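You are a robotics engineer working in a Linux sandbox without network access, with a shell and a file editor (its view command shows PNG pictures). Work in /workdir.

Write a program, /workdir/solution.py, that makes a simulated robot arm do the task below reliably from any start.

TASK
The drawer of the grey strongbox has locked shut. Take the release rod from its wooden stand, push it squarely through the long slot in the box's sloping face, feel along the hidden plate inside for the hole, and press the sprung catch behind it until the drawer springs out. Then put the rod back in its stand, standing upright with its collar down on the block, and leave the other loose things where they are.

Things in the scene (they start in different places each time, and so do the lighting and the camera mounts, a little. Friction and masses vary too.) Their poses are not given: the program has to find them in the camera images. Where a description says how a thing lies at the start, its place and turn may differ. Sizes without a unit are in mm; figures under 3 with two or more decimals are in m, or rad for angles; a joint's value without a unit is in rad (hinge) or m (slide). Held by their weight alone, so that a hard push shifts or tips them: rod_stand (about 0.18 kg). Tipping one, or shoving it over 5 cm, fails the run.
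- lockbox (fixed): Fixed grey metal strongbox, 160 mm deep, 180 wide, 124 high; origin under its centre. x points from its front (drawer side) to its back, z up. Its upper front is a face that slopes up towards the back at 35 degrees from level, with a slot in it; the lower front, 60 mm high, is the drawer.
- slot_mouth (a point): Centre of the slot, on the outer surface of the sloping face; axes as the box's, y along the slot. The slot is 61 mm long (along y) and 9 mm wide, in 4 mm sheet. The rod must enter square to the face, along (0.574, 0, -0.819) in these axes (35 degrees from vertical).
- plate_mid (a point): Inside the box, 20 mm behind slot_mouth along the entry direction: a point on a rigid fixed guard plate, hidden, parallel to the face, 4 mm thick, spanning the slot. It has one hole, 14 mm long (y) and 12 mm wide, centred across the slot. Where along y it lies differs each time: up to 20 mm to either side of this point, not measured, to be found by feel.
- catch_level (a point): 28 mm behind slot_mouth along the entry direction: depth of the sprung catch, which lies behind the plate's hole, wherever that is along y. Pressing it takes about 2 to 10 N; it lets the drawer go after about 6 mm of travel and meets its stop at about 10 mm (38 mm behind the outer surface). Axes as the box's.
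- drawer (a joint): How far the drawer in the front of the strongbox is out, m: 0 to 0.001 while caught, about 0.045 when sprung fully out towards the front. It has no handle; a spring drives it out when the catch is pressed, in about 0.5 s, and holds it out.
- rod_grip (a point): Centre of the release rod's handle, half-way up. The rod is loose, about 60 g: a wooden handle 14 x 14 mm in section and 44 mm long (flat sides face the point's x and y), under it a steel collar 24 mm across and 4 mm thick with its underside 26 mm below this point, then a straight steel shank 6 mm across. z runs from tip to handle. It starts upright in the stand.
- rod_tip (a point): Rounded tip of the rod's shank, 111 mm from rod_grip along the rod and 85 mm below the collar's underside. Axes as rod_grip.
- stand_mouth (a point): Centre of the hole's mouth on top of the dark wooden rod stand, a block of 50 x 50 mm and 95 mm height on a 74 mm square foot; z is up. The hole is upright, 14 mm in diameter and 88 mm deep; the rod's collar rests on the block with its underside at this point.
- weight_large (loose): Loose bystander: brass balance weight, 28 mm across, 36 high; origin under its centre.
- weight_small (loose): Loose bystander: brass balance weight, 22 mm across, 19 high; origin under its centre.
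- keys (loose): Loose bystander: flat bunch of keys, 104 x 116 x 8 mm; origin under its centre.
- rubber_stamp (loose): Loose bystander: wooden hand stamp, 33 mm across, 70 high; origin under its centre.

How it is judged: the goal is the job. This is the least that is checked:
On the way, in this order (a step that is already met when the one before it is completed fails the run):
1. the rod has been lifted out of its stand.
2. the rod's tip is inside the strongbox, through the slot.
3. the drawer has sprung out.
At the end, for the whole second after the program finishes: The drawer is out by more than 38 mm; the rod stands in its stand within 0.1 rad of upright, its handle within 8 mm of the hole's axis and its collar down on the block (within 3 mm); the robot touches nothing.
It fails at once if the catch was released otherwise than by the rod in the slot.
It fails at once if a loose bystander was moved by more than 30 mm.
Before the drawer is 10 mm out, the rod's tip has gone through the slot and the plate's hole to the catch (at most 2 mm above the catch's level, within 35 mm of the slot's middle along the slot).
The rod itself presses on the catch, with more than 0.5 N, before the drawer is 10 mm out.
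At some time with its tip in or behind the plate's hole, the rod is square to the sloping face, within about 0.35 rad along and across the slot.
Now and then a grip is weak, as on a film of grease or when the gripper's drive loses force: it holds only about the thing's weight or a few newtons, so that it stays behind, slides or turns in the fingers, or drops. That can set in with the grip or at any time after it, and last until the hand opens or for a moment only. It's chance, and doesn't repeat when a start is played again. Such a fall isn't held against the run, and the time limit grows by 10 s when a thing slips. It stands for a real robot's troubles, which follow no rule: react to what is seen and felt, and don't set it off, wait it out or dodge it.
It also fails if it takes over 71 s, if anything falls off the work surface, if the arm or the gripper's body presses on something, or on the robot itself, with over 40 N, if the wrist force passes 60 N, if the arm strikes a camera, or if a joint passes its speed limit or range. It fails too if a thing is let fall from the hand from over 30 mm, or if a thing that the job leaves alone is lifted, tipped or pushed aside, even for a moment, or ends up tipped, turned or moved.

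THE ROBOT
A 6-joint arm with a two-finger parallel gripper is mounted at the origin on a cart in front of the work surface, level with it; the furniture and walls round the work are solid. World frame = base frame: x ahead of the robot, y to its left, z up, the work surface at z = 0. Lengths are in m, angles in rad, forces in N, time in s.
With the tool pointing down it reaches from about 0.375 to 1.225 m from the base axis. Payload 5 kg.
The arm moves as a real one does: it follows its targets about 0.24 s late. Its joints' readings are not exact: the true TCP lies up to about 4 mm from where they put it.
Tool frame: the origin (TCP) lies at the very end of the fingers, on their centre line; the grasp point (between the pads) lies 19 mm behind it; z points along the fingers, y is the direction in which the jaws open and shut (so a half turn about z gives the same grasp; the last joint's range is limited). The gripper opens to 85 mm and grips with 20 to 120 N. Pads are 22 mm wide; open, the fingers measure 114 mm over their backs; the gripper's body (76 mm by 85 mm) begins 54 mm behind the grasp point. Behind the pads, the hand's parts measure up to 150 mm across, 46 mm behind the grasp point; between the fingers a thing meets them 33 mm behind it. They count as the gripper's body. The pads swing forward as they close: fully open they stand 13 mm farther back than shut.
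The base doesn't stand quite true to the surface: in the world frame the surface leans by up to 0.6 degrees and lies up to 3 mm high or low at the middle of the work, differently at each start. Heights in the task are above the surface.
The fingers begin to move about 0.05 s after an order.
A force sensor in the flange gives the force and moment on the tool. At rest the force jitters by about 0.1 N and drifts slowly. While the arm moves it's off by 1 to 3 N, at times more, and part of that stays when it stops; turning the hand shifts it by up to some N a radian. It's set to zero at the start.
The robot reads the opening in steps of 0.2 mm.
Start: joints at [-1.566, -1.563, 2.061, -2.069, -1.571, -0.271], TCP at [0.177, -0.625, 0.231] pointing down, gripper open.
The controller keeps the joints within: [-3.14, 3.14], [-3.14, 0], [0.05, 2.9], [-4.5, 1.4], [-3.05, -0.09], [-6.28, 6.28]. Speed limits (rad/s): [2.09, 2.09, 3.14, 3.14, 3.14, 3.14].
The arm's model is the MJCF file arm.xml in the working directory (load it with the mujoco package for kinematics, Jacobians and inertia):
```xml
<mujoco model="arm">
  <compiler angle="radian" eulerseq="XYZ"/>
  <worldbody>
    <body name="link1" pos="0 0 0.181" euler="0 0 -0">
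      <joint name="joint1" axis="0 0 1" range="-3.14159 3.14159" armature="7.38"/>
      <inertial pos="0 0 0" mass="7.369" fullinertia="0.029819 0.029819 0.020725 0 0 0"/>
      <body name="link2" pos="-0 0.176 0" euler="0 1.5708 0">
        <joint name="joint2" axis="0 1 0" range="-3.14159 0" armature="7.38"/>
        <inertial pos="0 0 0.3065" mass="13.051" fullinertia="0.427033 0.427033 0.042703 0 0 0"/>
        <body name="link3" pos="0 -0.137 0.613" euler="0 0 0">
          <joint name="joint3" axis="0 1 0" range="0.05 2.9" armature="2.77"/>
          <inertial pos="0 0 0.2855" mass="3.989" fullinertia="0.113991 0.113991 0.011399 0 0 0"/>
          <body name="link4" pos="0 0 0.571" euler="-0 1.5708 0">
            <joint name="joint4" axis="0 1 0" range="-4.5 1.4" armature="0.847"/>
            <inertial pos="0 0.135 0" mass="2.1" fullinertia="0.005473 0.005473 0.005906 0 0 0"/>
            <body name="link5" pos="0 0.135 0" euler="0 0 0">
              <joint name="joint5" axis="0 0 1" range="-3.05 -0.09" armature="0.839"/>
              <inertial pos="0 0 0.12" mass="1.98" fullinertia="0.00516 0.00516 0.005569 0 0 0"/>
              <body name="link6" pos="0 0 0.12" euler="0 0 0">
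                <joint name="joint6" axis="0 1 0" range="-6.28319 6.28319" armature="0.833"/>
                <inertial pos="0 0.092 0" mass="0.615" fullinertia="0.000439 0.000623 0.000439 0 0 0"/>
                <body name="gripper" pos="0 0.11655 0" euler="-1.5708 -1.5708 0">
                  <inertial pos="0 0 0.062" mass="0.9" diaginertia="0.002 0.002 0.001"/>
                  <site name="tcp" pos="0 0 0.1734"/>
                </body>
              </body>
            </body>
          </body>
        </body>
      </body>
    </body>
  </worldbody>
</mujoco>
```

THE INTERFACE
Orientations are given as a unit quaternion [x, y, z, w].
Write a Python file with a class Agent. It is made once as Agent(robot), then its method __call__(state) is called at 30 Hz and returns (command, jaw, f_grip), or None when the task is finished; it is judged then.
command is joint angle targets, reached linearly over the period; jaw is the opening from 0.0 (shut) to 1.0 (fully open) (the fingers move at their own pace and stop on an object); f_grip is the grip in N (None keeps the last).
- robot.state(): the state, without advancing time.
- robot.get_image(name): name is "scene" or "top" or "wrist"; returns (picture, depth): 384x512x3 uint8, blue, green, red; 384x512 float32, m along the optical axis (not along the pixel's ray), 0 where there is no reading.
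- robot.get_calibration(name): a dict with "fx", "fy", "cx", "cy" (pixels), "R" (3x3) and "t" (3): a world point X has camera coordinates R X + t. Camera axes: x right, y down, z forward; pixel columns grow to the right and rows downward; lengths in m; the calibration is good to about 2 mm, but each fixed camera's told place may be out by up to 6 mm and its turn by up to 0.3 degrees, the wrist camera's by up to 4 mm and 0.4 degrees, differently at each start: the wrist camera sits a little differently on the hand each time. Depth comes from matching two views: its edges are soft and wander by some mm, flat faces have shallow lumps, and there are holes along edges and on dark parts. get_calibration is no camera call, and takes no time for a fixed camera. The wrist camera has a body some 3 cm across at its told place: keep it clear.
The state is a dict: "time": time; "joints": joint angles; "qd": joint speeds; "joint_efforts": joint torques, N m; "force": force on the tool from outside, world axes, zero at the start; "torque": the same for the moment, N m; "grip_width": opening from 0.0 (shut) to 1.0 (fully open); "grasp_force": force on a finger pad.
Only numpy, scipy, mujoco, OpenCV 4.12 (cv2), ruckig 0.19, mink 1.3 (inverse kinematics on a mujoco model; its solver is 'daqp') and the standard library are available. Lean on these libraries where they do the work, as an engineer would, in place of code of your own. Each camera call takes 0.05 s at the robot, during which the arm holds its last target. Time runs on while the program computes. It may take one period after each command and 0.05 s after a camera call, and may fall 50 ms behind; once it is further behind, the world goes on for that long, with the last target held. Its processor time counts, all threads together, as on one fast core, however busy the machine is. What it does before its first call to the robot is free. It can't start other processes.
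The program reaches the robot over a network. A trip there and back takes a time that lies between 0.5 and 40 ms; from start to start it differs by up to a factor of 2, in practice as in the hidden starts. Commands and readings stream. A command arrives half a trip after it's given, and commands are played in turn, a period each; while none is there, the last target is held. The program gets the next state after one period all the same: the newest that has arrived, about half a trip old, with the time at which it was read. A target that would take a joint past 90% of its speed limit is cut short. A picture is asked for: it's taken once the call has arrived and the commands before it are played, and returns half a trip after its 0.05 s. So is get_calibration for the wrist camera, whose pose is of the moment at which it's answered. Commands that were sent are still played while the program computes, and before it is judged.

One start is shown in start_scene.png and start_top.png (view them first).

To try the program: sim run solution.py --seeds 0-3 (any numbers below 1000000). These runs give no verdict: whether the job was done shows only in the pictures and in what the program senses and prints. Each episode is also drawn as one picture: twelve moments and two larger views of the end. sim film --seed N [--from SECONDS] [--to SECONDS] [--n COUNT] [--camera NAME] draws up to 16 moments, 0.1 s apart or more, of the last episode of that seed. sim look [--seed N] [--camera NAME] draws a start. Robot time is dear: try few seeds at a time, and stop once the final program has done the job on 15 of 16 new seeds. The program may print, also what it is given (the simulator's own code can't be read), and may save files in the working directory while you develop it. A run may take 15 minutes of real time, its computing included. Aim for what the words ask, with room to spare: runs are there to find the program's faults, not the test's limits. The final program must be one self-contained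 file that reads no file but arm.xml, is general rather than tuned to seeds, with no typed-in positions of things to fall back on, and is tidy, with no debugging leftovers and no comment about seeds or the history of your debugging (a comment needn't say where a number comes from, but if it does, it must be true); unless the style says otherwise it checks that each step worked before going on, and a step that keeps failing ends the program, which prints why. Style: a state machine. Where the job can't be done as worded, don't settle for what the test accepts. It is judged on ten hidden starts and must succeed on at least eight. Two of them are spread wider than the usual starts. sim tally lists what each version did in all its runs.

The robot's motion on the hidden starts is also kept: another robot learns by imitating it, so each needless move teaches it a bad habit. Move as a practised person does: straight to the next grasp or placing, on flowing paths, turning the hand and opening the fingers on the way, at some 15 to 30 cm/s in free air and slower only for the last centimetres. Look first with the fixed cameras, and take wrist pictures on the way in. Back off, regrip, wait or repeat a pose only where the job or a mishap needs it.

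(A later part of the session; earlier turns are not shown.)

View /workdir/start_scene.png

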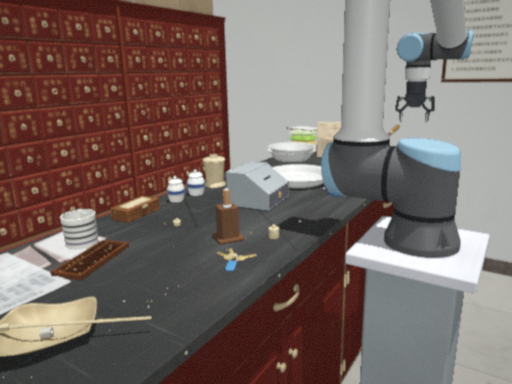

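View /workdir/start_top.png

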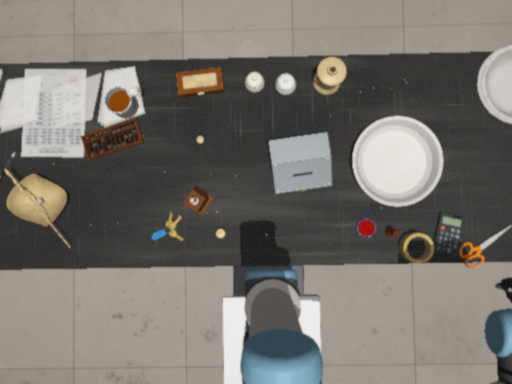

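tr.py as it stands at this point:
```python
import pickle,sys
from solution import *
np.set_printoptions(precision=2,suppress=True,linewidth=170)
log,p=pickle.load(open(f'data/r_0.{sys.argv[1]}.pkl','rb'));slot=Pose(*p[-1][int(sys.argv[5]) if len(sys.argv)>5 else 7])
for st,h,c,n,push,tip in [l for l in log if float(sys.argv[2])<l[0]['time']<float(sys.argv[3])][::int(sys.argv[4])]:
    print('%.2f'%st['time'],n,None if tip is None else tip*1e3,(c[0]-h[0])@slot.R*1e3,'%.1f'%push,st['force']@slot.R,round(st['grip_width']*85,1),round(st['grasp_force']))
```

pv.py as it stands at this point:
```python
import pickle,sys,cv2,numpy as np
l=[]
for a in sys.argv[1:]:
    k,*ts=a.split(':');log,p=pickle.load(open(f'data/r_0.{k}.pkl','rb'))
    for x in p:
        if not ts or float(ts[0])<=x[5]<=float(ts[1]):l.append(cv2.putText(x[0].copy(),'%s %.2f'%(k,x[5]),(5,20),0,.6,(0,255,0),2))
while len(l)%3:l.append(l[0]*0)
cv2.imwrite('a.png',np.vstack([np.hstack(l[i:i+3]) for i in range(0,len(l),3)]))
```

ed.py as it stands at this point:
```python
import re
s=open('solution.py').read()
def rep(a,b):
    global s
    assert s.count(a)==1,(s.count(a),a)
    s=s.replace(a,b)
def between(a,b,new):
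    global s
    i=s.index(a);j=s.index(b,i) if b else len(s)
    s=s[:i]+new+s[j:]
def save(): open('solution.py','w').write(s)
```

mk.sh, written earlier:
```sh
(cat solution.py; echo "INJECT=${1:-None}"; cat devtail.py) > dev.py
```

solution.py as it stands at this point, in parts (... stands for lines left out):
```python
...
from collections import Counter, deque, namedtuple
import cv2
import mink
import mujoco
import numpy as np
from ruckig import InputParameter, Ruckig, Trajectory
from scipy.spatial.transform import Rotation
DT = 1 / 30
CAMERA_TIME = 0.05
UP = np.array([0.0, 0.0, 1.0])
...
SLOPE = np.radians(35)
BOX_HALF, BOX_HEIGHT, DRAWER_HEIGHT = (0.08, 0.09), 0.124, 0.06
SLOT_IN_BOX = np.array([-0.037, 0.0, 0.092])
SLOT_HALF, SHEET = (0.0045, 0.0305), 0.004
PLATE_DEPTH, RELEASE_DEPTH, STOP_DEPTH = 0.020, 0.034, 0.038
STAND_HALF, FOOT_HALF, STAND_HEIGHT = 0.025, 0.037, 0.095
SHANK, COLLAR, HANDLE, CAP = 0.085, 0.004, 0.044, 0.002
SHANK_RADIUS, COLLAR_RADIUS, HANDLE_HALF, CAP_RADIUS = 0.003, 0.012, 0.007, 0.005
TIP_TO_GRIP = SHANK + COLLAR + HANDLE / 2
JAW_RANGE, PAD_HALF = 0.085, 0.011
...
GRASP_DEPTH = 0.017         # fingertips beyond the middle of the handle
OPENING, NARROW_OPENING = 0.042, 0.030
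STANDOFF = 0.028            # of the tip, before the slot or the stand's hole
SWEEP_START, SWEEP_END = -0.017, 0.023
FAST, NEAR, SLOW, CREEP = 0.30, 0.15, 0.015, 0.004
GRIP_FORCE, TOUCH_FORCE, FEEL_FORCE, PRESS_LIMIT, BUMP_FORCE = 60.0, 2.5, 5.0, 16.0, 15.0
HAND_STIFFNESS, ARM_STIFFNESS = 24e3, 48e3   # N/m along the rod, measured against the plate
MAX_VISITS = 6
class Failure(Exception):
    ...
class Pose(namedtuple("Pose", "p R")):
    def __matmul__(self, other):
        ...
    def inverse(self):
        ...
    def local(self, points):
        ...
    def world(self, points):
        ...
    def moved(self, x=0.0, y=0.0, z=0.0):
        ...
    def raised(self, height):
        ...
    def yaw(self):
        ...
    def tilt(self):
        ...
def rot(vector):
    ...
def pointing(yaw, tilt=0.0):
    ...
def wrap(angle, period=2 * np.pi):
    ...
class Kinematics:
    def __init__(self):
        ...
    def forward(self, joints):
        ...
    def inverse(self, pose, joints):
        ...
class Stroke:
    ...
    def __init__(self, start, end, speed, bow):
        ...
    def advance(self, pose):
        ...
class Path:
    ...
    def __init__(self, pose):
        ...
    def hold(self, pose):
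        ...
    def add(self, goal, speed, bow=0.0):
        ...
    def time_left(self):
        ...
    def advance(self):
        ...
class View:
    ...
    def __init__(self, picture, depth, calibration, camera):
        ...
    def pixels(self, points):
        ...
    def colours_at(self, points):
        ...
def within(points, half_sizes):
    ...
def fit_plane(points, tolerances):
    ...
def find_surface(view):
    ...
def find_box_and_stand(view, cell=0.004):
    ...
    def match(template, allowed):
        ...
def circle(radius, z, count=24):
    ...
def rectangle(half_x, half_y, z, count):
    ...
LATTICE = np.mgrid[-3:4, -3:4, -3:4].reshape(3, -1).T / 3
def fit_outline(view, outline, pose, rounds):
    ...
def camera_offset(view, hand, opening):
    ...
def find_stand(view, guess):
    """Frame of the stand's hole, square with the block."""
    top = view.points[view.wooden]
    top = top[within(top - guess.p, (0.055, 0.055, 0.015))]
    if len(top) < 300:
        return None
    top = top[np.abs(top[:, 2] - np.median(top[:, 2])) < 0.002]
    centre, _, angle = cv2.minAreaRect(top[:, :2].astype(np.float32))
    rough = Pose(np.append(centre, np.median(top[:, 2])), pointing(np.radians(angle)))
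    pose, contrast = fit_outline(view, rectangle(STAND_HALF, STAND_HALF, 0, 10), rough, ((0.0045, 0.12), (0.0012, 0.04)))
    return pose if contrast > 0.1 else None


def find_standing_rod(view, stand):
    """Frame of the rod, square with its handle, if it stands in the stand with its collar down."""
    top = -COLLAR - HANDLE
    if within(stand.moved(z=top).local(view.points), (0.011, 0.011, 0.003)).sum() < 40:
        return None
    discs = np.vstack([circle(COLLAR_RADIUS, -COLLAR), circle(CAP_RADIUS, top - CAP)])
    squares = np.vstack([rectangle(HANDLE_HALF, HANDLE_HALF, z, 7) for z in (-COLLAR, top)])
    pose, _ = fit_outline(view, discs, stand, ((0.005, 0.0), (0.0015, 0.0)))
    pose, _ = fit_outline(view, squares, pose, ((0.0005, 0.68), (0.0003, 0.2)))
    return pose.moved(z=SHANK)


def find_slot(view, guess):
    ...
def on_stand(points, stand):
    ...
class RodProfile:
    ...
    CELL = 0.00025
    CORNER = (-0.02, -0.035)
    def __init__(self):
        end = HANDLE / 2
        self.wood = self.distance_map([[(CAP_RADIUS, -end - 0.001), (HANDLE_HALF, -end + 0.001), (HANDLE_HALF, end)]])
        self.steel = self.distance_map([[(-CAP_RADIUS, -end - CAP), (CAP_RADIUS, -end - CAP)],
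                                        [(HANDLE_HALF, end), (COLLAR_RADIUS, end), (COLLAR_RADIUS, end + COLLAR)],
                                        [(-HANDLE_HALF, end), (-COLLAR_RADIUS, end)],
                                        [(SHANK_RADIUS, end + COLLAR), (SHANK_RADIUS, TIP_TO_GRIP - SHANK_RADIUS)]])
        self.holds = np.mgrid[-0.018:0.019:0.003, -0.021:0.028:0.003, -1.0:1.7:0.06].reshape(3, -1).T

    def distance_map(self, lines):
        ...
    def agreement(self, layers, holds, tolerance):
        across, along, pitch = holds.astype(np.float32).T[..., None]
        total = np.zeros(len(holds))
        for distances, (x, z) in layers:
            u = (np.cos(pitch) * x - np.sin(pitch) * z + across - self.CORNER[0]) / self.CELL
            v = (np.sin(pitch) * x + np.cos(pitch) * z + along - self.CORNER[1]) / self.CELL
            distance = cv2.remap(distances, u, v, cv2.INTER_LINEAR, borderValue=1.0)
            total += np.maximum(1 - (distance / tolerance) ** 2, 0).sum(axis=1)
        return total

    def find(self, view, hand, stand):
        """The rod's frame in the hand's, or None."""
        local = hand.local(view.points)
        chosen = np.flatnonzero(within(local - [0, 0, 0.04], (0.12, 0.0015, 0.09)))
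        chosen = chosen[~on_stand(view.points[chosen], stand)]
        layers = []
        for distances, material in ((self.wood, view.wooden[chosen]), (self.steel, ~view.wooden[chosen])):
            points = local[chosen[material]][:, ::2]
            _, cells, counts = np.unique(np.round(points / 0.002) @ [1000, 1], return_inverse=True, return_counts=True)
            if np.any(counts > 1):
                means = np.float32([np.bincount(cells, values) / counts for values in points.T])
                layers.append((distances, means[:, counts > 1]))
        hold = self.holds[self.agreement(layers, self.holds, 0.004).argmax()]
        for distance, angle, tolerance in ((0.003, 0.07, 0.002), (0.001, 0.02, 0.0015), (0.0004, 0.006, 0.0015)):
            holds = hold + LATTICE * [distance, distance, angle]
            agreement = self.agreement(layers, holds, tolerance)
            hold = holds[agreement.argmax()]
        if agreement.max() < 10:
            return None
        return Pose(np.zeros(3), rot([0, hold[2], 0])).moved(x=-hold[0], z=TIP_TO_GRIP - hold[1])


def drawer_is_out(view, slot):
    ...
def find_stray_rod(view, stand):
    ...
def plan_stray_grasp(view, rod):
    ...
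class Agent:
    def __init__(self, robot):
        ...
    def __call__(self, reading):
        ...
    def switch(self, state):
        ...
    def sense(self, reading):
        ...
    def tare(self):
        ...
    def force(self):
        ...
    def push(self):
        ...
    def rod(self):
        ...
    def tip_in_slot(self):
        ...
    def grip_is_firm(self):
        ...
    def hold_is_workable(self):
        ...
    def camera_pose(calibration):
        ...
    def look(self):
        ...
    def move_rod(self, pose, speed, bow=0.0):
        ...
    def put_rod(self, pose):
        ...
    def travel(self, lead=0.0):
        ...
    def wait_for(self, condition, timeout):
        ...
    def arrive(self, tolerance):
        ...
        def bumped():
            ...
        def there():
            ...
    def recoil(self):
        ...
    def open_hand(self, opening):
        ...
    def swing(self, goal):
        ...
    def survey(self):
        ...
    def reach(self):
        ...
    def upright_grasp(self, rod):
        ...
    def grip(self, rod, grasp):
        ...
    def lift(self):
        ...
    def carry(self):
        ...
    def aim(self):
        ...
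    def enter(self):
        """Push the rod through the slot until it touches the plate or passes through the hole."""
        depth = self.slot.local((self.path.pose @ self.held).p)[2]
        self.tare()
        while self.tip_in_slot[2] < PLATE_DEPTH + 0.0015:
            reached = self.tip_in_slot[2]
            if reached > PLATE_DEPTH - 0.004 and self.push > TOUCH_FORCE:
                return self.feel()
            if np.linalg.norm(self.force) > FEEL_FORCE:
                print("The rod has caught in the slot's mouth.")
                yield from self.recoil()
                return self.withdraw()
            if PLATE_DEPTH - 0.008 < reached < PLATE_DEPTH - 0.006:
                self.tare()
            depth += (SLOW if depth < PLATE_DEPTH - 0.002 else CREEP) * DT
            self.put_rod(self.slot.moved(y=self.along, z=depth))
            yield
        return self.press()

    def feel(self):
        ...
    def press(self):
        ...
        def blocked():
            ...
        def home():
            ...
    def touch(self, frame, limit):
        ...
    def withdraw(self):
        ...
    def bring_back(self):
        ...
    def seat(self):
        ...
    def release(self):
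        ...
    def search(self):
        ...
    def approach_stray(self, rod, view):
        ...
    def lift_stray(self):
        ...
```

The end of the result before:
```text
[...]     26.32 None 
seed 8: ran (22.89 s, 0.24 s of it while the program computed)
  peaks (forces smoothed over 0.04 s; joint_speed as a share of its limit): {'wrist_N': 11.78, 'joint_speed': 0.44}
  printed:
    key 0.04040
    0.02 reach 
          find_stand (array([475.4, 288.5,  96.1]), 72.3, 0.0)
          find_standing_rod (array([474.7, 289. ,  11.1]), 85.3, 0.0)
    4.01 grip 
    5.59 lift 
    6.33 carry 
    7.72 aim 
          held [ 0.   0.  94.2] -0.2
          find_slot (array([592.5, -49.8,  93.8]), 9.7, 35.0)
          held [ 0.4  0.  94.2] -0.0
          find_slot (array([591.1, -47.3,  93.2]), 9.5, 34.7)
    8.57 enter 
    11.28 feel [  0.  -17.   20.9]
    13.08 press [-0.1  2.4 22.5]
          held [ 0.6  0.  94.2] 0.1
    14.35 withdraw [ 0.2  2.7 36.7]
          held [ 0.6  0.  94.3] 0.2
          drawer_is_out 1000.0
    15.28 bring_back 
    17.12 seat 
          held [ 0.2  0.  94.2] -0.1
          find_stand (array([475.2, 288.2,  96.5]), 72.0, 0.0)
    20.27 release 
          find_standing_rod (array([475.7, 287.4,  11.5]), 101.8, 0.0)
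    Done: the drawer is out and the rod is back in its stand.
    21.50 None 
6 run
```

```bash
cd /workdir; python tr.py 04306 5.4 7.6 2 6; sim film --seed 3 --from 6.4 --to 19 --n 16 --camera top; cat > t2.py <<'E'
import pickle,time
from solution import *
np.set_printoptions(precision=1,suppress=True,linewidth=170)
P=RodProfile();ims=[]
for k in '04306 04485 04040 01537'.split():
    log,p=pickle.load(open(f'data/r_0.{k}.pkl','rb'));x=p[2]
    v=View(*x[:3],Pose(*x[3]));h=Pose(*x[3])@Pose(*x[4]).inverse();r=P.find(v,h,Pose(*x[6]))
    L=(h@r).moved(z=-TIP_TO_GRIP).local(v.points);m=within(L,(.019,.0015,.034))
    im=cv2.resize(np.dstack([(P.wood<.0001)*90,(P.steel<.0001)*90,0*P.wood]).astype('u1')[:280],None,fx=2,fy=2,interpolation=0)
    im[((L[m,2]+.035)*8000+1).astype(int),((L[m,0]+.02)*8000+1).astype(int)]=np.where(v.wooden[m,None],(0,100,255),(255,255,255));ims.append(im)
cv2.imwrite('a.png',np.hstack(ims))
E
python t2.py
```

View /workdir/a.png

```text
5.43 grip None [0.05 0.04 2.49] 0.0 [-0.27 -1.54  0.34] 42.0 0
5.50 grip None [0.02 0.04 1.46] 0.0 [-0.54 -1.67  0.9 ] 42.0 0
5.57 grip None [0.02 0.01 0.87] 0.0 [-0.01 -1.29  0.47] 38.4 0
5.63 grip None [0.01 0.02 0.5 ] 0.0 [-0.48 -1.01  0.7 ] 28.7 0
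5.70 grip None [ 0.  -0.   0.3] 0.0 [-0.01 -1.22  0.55] 18.8 0
5.77 lift [ -43.96 -405.85   67.47] [-0.03 -0.16  0.32] 3.4 [-0.01 -1.53 -3.76] 13.1 59
5.83 lift [ -43.93 -405.86   67.51] [-0.04 -0.2  -0.34] 4.9 [-1.24 -2.02 -4.36] 13.1 59
5.90 lift [ -43.94 -405.88   67.51] [-0.05 -0.19 -2.77] 5.5 [-0.82 -2.6  -4.54] 13.1 59
5.97 lift [ -43.95 -405.86   67.43] [-0.04 -0.14 -7.96] 1.9 [ 0.19 -0.67  0.54] 13.1 58
6.03 lift [ -43.93 -405.77   66.92] [  0.03   0.08 -15.89] -0.5 [ 0.32 -1.45  1.3 ] 13.1 58
6.10 lift [ -43.04 -405.74   65.49] [  0.05   0.15 -25.68] -0.9 [-0.22 -1.3   2.02] 13.1 58
6.17 lift [ -41.09 -405.71   62.61] [  0.08   0.18 -36.66] -1.1 [-0.38 -1.64  1.64] 13.1 58
6.23 lift [ -37.78 -405.7    57.91] [  0.08   0.16 -47.47] -1.2 [-0.51 -2.68  1.79] 13.1 58
6.30 lift [ -32.98 -405.73   51.18] [  0.05   0.08 -56.65] -1.8 [-0.19 -1.84  2.31] 13.1 58
6.37 lift [ -26.61 -405.8    42.39] [ -0.02  -0.1  -62.98] -2.2 [ 0.59 -2.11  2.66] 13.1 58
6.43 lift [ -18.93 -405.88   31.84] [ -0.1   -0.34 -65.63] -2.2 [-0.5  -1.6   2.74] 13.1 58
6.50 carry [ -10.27 -405.98   20.  ] [ -0.2   -0.63 -64.08] -1.3 [ 0.2  -1.88  1.64] 13.1 58
6.57 carry [  -1.23 -406.07    7.55] [ -0.89  -1.13 -58.82] -0.3 [ 0.61 -1.68  1.26] 13.1 58
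6.63 carry [   7.59 -406.11   -4.77] [ -3.19  -2.27 -50.98] 0.1 [ 1.11 -0.85  1.35] 13.1 58
6.70 carry [  15.69 -405.95  -16.22] [ -7.96  -4.45 -41.67] -0.4 [ 0.71 -1.35  1.42] 13.1 58
6.77 carry [  22.55 -405.35  -26.4 ] [-15.22  -7.46 -32.16] 0.1 [ 1.2  -0.75  0.78] 13.1 58
6.83 carry [  27.89 -403.61  -34.99] [-24.28 -11.11 -23.91] -0.5 [ 0.75 -2.36  1.1 ] 13.1 58
6.90 carry [  31.56 -400.18  -42.02] [-34.58 -15.04 -17.83] -0.6 [ 0.76 -1.06  1.5 ] 13.1 58
6.97 carry [  33.7  -394.61  -47.71] [-45.43 -18.9  -13.65] -0.2 [ 1.88 -0.85  1.16] 13.1 58
7.03 carry [  34.57 -386.56  -52.56] [-55.55 -22.11 -10.53] -0.1 [ 0.55 -0.83  1.37] 13.1 58
7.10 carry [  34.6  -375.93  -56.9 ] [-63.72 -24.29  -7.78] -0.3 [ 1.11 -0.57  1.74] 13.1 58
7.17 carry [  34.02 -362.82  -60.9 ] [-69.43 -25.33  -5.09] -1.7 [ 0.27 -1.52  1.89] 13.1 58
7.23 carry [  32.96 -347.68  -64.57] [-73.12 -25.41  -2.38] -0.5 [-0.49 -0.69  1.61] 13.1 58
7.30 carry [  31.61 -331.09  -67.82] [-75.36 -24.81   0.36] -1.0 [ 0.71 -1.49  2.11] 13.1 58
7.37 carry [  30.04 -313.58  -70.54] [-76.69 -23.76   3.08] 0.5 [ 0.7  -1.01  0.7 ] 13.1 58
7.43 carry [  28.33 -295.44  -72.66] [-77.42 -22.4    5.77] -0.8 [ 0.2  -1.28  1.76] 13.1 58
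7.50 carry [  26.5  -276.96  -74.15] [-77.82 -20.83   8.41] -0.1 [0.45 0.02 0.83] 13.1 58
7.57 carry [  24.62 -258.29  -74.99] [-78.05 -19.15  11.03] -0.7 [-0.22 -1.09  1.59] 13.1 58
picture: /workdir/pics/part_0_3.png
```

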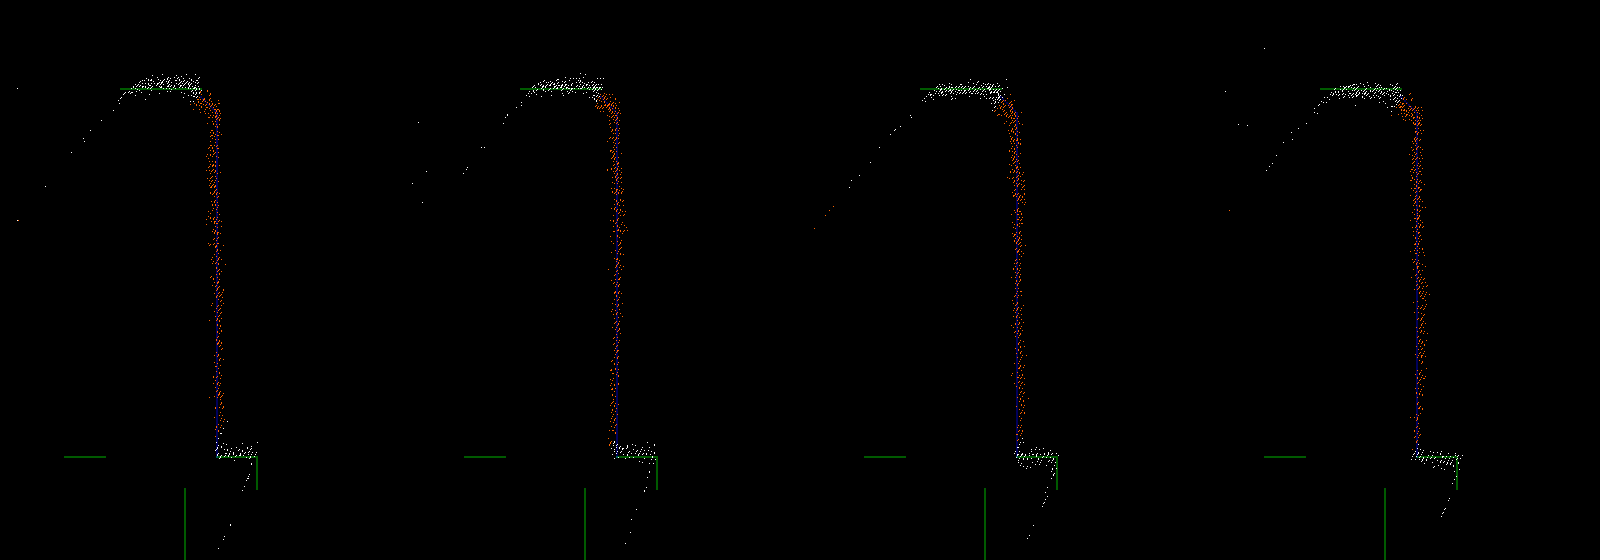

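View /workdir/pics/part_0_3.png

```bash
cd /workdir; python pv.py 04306:4:5 04306:18:25; python - <<'E'
import pickle
from solution import *
np.set_printoptions(precision=2,suppress=True,linewidth=170)
log,p=pickle.load(open('data/r_0.04306.pkl','rb'))
for a,b in zip(log,log[1:]):
    if np.abs(a[0]['torque']-b[0]['torque']).max()>.1 and b[3] not in('feel','press'):print(b[0]['time'],b[3],b[0]['torque'],b[0]['force'],b[1][0]*1e3)
E
```

View /workdir/a.png

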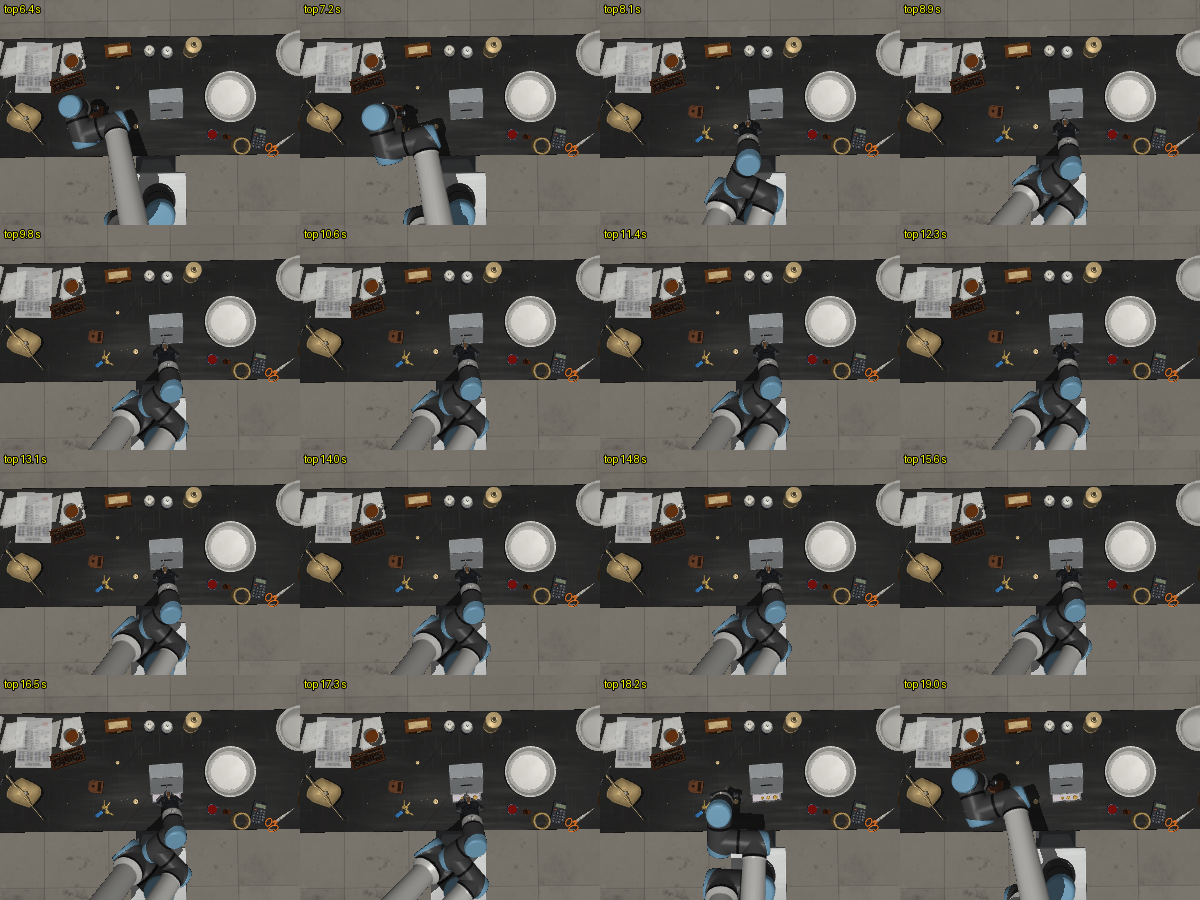

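```text
5.7333 grip [-0.14  0.03 -0.01] [-1.49 -0.14  1.36] [511.78 350.23 105.41]
5.7667 lift [ 0.02  0.03 -0.01] [-1.53 -0.04  3.76] [511.94 350.27 105.52]
5.8 lift [-0.14  0.25 -0.01] [-1.67 -0.81  3.79] [511.95 350.28 105.49]
5.8333 lift [-0.21  0.4  -0.01] [-2.   -1.27  4.36] [511.98 350.28 105.5 ]
5.9333 lift [-0.12  0.21 -0.  ] [-1.3  -0.45  2.72] [511.97 350.29 105.51]
5.9667 lift [ 0.01 -0.05 -0.01] [-0.67  0.18 -0.54] [511.92 350.28 105.56]
8.2 aim [-0.22  1.17 -0.1 ] [-2.81 -1.67 -2.41] [440.25  25.56 218.19]
20.0167 seat [ 0.22 -0.04  0.  ] [-1.8   0.88  2.19] [507.14 345.8  189.91]
20.05 seat [ 0.53 -0.44 -0.01] [-0.67  1.33  1.61] [507.28 345.87 189.06]
20.0833 seat [ 0.11 -0.08 -0.01] [-1.64  0.49 -1.04] [507.33 345.88 188.12]
22.1833 seat [ 0.1   0.1  -0.01] [-1.96 -0.03  2.57] [507.14 345.79 105.47]
22.2167 release [-0.08  0.44 -0.01] [-3.43 -0.66  5.27] [507.22 345.82 105.43]
22.25 release [-0.18  0.61 -0.01] [-3.57 -0.5   7.06] [507.29 345.84 105.4 ]
22.2833 release [-0.23  0.74 -0.01] [-3.96 -0.42  9.45] [507.38 345.87 105.38]
22.3167 release [ 0.    0.01 -0.01] [-1.54  0.01 -0.2 ] [507.33 345.86 105.23]
```

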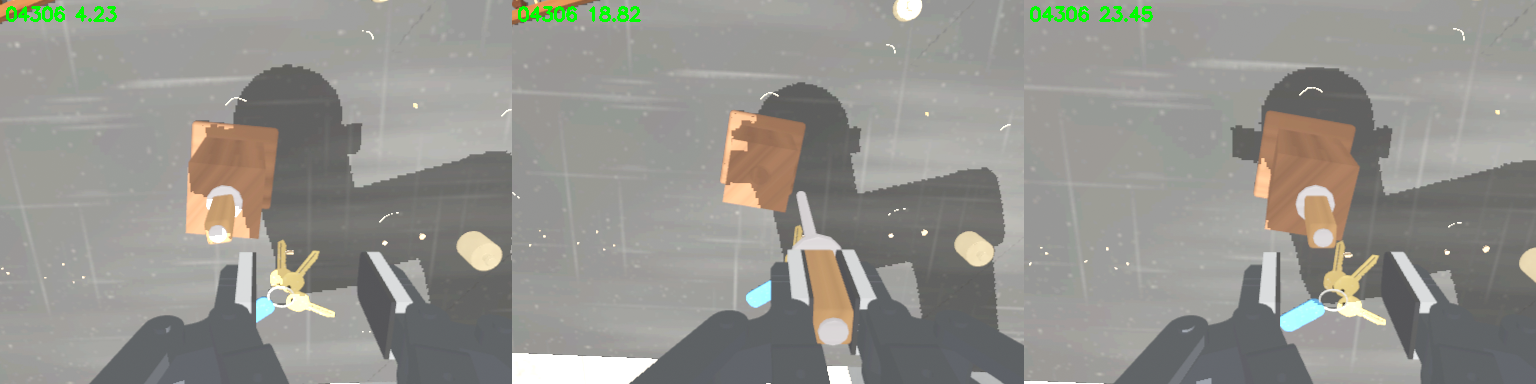

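```bash
cd /workdir; cat > e3.py <<'E'
from ed import *
between("    top = top[np.abs(top[:, 2] - np.median","def find_standing_rod",'''    top = top[np.abs(top[:, 2] - np.median(top[:, 2])) < 0.002]
    _, cells, counts = np.unique(np.round(top[:, :2] / 0.003) @ [1000, 1], return_inverse=True, return_counts=True)
    top = top[counts[cells] >= 0.4 * np.median(counts[cells])]  # without the strays along depth edges
    centre, size, angle = cv2.minAreaRect(top[:, :2].astype(np.float32))
    if np.abs(np.subtract(size, 2 * STAND_HALF)).max() > 0.006:
        return None
    rough = Pose(np.append(centre, np.median(top[:, 2])), pointing(np.radians(angle)))
    return fit_outline(view, rectangle(STAND_HALF, STAND_HALF, 0, 12), rough, ((0.0025, 0.12), (0.0008, 0.04)))[0]


''')
rep("for distances, (x, z) in layers:","for distances, (x, z), weights in layers:")
rep("0).sum(axis=1)\n        return total","0) @ weights\n        return total")
rep("layers.append((distances, means[:, counts > 1]))","layers.append((distances, means[:, counts > 1], np.minimum(counts[counts > 1], 25)))")
rep("if agreement.max() < 10:","if agreement.max() < 120:")
rep("((0.003, 0.07, 0.002), (0.001, 0.02, 0.0015), (0.0004, 0.006, 0.0015))","((0.004, 0.07, 0.003), (0.0015, 0.025, 0.002), (0.0005, 0.008, 0.0015))")
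save()
E
python e3.py; cat > t3.py <<'E'
import pickle,time,glob
from solution import *
np.set_printoptions(precision=1,suppress=True,linewidth=170)
P=RodProfile()
for f in sorted(glob.glob('data/r_*')):
    log,p=pickle.load(open(f,'rb'));a=[];b=[]
    for x in p:
        v=View(*x[:3],Pose(*x[3]));h=Pose(*x[3])@Pose(*x[4]).inverse();s=find_stand(v,Pose(*x[6]))
        if np.linalg.norm(h.p-x[6][0])<.2:a.append(str(s and s.p*1e3))
        if x is not p[0] and x is not p[-1]:r=P.find(v,h,Pose(*x[6]));b.append(str(r and r.p[::2]*1e3))
    print(f[7:14],*a,'\n      ',*b)
E
python t3.py
```

```text
0.01537 [482.5 331.4 101.1] [482.5 331.3 101.1] [482.4 332.3 100.8] 
       [-2.7 94.5] [-2.4 94.5] [-3.  94.5] [-2.7 94.5] [-2.7 94.5]
0.01961 [575.7 323.8 100. ] [575.6 324.3 100.2] [574.8 325.9  99.9] [575.7 324.5 101.8] [575.4 326.  100. ] [575.3 325.   99.9] [575.4 324.2  99.9] 
       [ 2.2 94.3] [ 3.8 91.3] [ 0.6 94.2] [ 2.5 92.6] [-0.4 94.2] [-0.6 94.2] [-1.  94.2] [-0.4 94.2] [-0.6 94.2]
0.04040 [475.2 288.5  96.1] [475.1 288.   96.6] [475.1 287.2  96.6] 
       [ 0.  94.3] [ 0.4 94.3] [ 0.9 94.5] [ 1.  94.3] [ 0.4 94.3]
0.04141 [423.5 412.7  95.6] None [423.2 413.1  95.5] [423.7 412.9  95.6] [423.4 413.3  95.5] 
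       [ 0.2 95.2] [ 12.9 137.5] [ 0.3 94.3] [ 0.1 94.2] [ 0.1 94.2] [-0.4 94.2] [-0.  94.2]
0.04306 [512.2 350.3  96.2] [512.  350.4  96.3] [510.  348.8  96.2] 
       [-0.  95.2] [-0.  95.3] [ 0.1 95.2] [ 0.4 95.2] [ 0.4 95.2] [-0.1 95.2]
0.04430 [562.9 342.6  95.2] [562.9 343.6  95.2] [562.5 343.3  95.3] 
       [-3.8 96.9] [-3.8 97.1] [-3.6 96.9] [-3.7 97.1] [-4.3 96.9]
0.04485 [445.2 261.1  96.3] None [446.  261.6  96.3] [445.2 262.2  95.8] 
       [-0.9 95.3] [-1.1 95.3] [-1.1 95.3] [-1.3 95.3] [-1.1 95.3] [-1.1 95.3]
0.04864 [581.  334.8 100.2] [581.  335.  100.1] [580.7 335.  100. ] 
       [-1.8 94.3] [-1.8 94.3] [-1.1 94.3] [-1.7 94.3] [-1.4 94.3]
0.05275 [561.1 318.5  95.5] [560.9 318.1  95.8] [560.6 317.1  96.1] 
       [ 0.5 93.8] [ 0.2 93.8] [ 0.5 93.8] [ 0.2 93.8] [-0.3 93.8]
```

```bash
cd /workdir; cat > e4.py <<'E'
from ed import *
rep("[(HANDLE_HALF, end), (COLLAR_RADIUS, end), (COLLAR_RADIUS, end + COLLAR)]","[(HANDLE_HALF, end), (COLLAR_RADIUS, end)]")
rep("while self.tip_in_slot[2] < PLATE_DEPTH + 0.0015:","while self.tip_in_slot[2] < PLATE_DEPTH + 0.0025:")
save()
E
python e4.py; python t3.py | grep -A1 -e 04306 -e 04485; sh mk.sh "lambda r:(['carry','bring_back'][r.integers(2)],r.uniform(.5,1.4),10,20)"; sim run dev.py --seeds 20-23 | grep -v -e camera_off -e find_slot
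```

```text
0.04306 [512.2 350.3  96.2] [512.  350.4  96.3] [510.  348.8  96.2] 
       [-0.  95.2] [-0.  95.3] [ 0.1 95.2] [ 0.4 95.2] [ 0.4 95.2] [ 0.1 95.3]
--
0.04485 [445.2 261.1  96.3] None [446.  261.6  96.3] [445.2 262.2  95.8] 
       [-0.9 95.3] [-0.9 95.5] [-0.9 95.3] [-1.3 95.3] [-1.1 95.3] [-1.1 95.3]
seed 20: ran (39.36 s, 4.42 s of it while the program computed)
  peaks (forces smoothed over 0.04 s; joint_speed as a share of its limit): {'wrist_N': 33.93, 'joint_speed': 0.67}
  printed:
    key 0.02334
    0.02 reach 
          find_stand (array([512.7, 413.6,  95.8]), 9.8, 0.0)
          find_standing_rod (array([512.6, 413.9,  10.8]), -16.2, 0.0)
    4.50 grip 
    6.08 lift 
    6.82 carry 
    8.75 aim 
          held [ 0.4  0.  95. ] 0.5
          held [ 0.4  0.  95. ] 0.5
    9.57 enter 
    12.37 feel [  0.  -17.   21.3]
    15.10 press [-0.  16.4 22.9]
          held [ 0.6  0.  95. ] 0.7
    16.33 withdraw [ 0.3 16.7 36.6]
          held [ 0.9  0.  94.8] 0.8
          drawer_is_out 1000.0
    17.23 bring_back 
    INJECT ('bring_back', 1.2051420940448905, 10, 20)
    18.54 WEAK 0.0
    The rod has slipped out of the fingers.
    18.98 search 
    18.98 weak ends 0.0
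          find_standing_rod None
          find_stray_rod None
          find_standing_rod None
          find_stray_rod None
          find_standing_rod None
          find_stray_rod None
          find_standing_rod None
          find_stray_rod (array([375.6,  96.5,  22.3]), -25.0, 95.8)
    24.26 approach_stray 
          plan_stray_grasp None
          find_stray_rod (array([375.7,  95.3,  21.7]), -25.3, 95.6)
          plan_stray_grasp None
          plan_stray_grasp None
          find_stray_rod (array([376.2,  96.1,  18.4]), -25.1, 93.7)
          plan_stray_grasp (array([276.7, 142.6,   8.3]), -25.1, 17.2)
    24.26 grip 
    The fingers have no firm hold of the handle.
    29.19 search 
    The hand met something on its way.
          find_standing_rod None
          find_stray_rod (array([372.5,  89.9,  19.3]), -28.0, 94.2)
    30.02 approach_stray 
          plan_stray_grasp None
          find_stray_rod (array([372.6,  89.9,  19.8]), -28.1, 94.4)
          plan_stray_grasp None
          plan_stray_grasp None
          find_stray_rod (array([372.7,  89.9,  19.8]), -28.1, 94.4)
          plan_stray_grasp None
          plan_stray_grasp None
          find_stray_rod (array([372.7,  90. ,  19.7]), -28.0, 94.4)
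          plan_stray_grasp None
          plan_stray_grasp None
          find_stray_rod (array([372.6,  89.9,  19.8]), -28.1, 94.4)
          plan_stray_grasp None
    Giving up: the rod lies where the fingers cannot get at it.
seed 21: ran (20.32 s, 0.23 s of it while the program computed)
  peaks (forces smoothed over 0.04 s; joint_speed as a share of its limit): {'wrist_N': 7.96, 'joint_speed': 0.4}
  printed:
    key 0.01642
    0.02 reach 
          find_stand (array([458.4, 262.8,  97.3]), 68.7, 0.0)
          find_standing_rod (array([458. , 263.3,  12.3]), 89.4, 0.0)
    3.92 grip 
    5.47 lift 
    6.20 carry 
    7.17 aim 
          held [-0.6  0.  94.2] -0.3
          held [-0.3  0.  94.2] -0.2
    8.05 enter 
    11.09 press [ -0.1 -17.   22.5]
          held [-0.1  0.  94.2] -0.2
    12.32 withdraw [  0.2 -17.   36.5]
          held [-0.6  0.  94.2] -0.4
          drawer_is_out 1000.0
    13.21 bring_back 
    14.57 seat 
          held [-0.7  0.  94.2] -0.5
          find_stand (array([458.3, 262.2,  97.6]), 69.2, 0.0)
    17.69 release 
          find_standing_rod (array([458.5, 261.8,  12.6]), 78.4, 0.0)
    Done: the drawer is out and the rod is back in its stand.
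    18.93 None 
seed 22: ran (20.86 s, 1.71 s of it while the program computed)
  peaks (forces smoothed over 0.04 s; joint_speed as a share of its limit): {'wrist_N': 7.33, 'joint_speed': 0.43}
  printed:
    key 0.03250
    0.02 reach 
          find_stand (array([553.7, 327.2,  90.6]), 7.1, 0.0)
          find_standing_rod (array([553.5, 327.3,   5.6]), -9.7, 0.0)
    4.22 grip 
    5.84 lift 
    6.58 carry 
    8.34 aim 
          held [-0.6  0.  94. ] -0.2
          held [-0.4  0.  94. ] -0.0
    9.22 enter 
    12.26 press [ -0.1 -17.   22.6]
          held [ 0.1  0.  93.8] 0.1
    13.49 withdraw [  0.5 -16.9  36.4]
          held [-0.4  0.  94. ] -0.0
          drawer_is_out 1000.0
    14.38 bring_back 
    INJECT ('bring_back', 0.9643337385412418, 10, 20)
    15.46 WEAK 0.0
    The rod has slipped out of the fingers.
    15.89 search 
    15.89 weak ends 0.0
          find_standing_rod None
          find_stray_rod None
          find_standing_rod None
          find_stray_rod (array([518.4,  82.2,  15.7]), -3.9, 94.0)
    17.61 approach_stray 
          plan_stray_grasp None
          find_stray_rod (array([515. ,  80.5,   3.4]), -4.9, 88.0)
          plan_stray_grasp None
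          plan_stray_grasp None
          find_stray_rod (array([516.6,  81.7,  15.9]), -4.5, 94.5)
          plan_stray_grasp None
          plan_stray_grasp None
          find_stray_rod (array([515.7,  80.7,  14.3]), -4.6, 93.6)
          plan_stray_grasp None
          plan_stray_grasp None
          find_stray_rod (array([514.8,  81.7,  15. ]), -4.1, 94.0)
          plan_stray_grasp None
    Giving up: the rod lies where the fingers cannot get at it.
seed 23: ran (18.77 s, 1.39 s of it while the program computed)
  peaks (forces smoothed over 0.04 s; joint_speed as a share of its limit): {'wrist_N': 7.4, 'joint_speed': 0.36}
  printed:
    key 0.00156
    0.02 reach 
          find_stand (array([514.4, 378. , 100.2]), 83.8, 0.0)
          find_standing_rod (array([514.8, 378.1,  15.2]), 67.0, 0.0)
    4.37 grip 
    5.91 lift 
    6.64 carry 
    8.34 aim 
          held [-0.4  0.  94.7] 0.4
          held [-0.7  0.  94.7] 0.3
    9.12 enter 
    12.20 press [ -0.1 -17.   22.6]
          held [ 0.1  0.  94.8] 0.7
    13.43 withdraw [  0.8 -17.   36.7]
          held [-0.6  0.  94.8] 0.4
          drawer_is_out 1000.0
    14.32 bring_back 
    INJECT ('bring_back', 0.5040151583632404, 10, 20)
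    14.93 WEAK 0.0
    The rod has slipped out of the fingers.
    15.36 search 
    15.36 weak ends 0.0
          find_standing_rod None
          find_stray_rod (array([515.4, -21.2,  28.9]), 13.6, 95.5)
    15.89 approach_stray 
          plan_stray_grasp None
          find_stray_rod (array([515.7, -22.3,  16.7]), 13.0, 89.3)
          plan_stray_grasp None
          plan_stray_grasp None
          find_stray_rod (array([516.3, -22.8,  23.5]), 12.7, 92.9)
          plan_stray_grasp None
          plan_stray_grasp None
          find_stray_rod (array([515.5, -20. ,  26.6]), 14.1, 94.3)
          plan_stray_grasp None
          plan_stray_grasp None
          find_stray_rod (array([515.4, -20.2,  25.4]), 13.8, 93.7)
          plan_stray_grasp None
    Giving up: the rod lies where the fingers cannot get at it.
seed 20 drawn, picture: /workdir/pics/film_33_20.png
seed 21 drawn, picture: /workdir/pics/film_33_21.png
seed 22 drawn, picture: /workdir/pics/film_33_22.png
seed 23 drawn, picture: /workdir/pics/film_33_23.png
4 run
```

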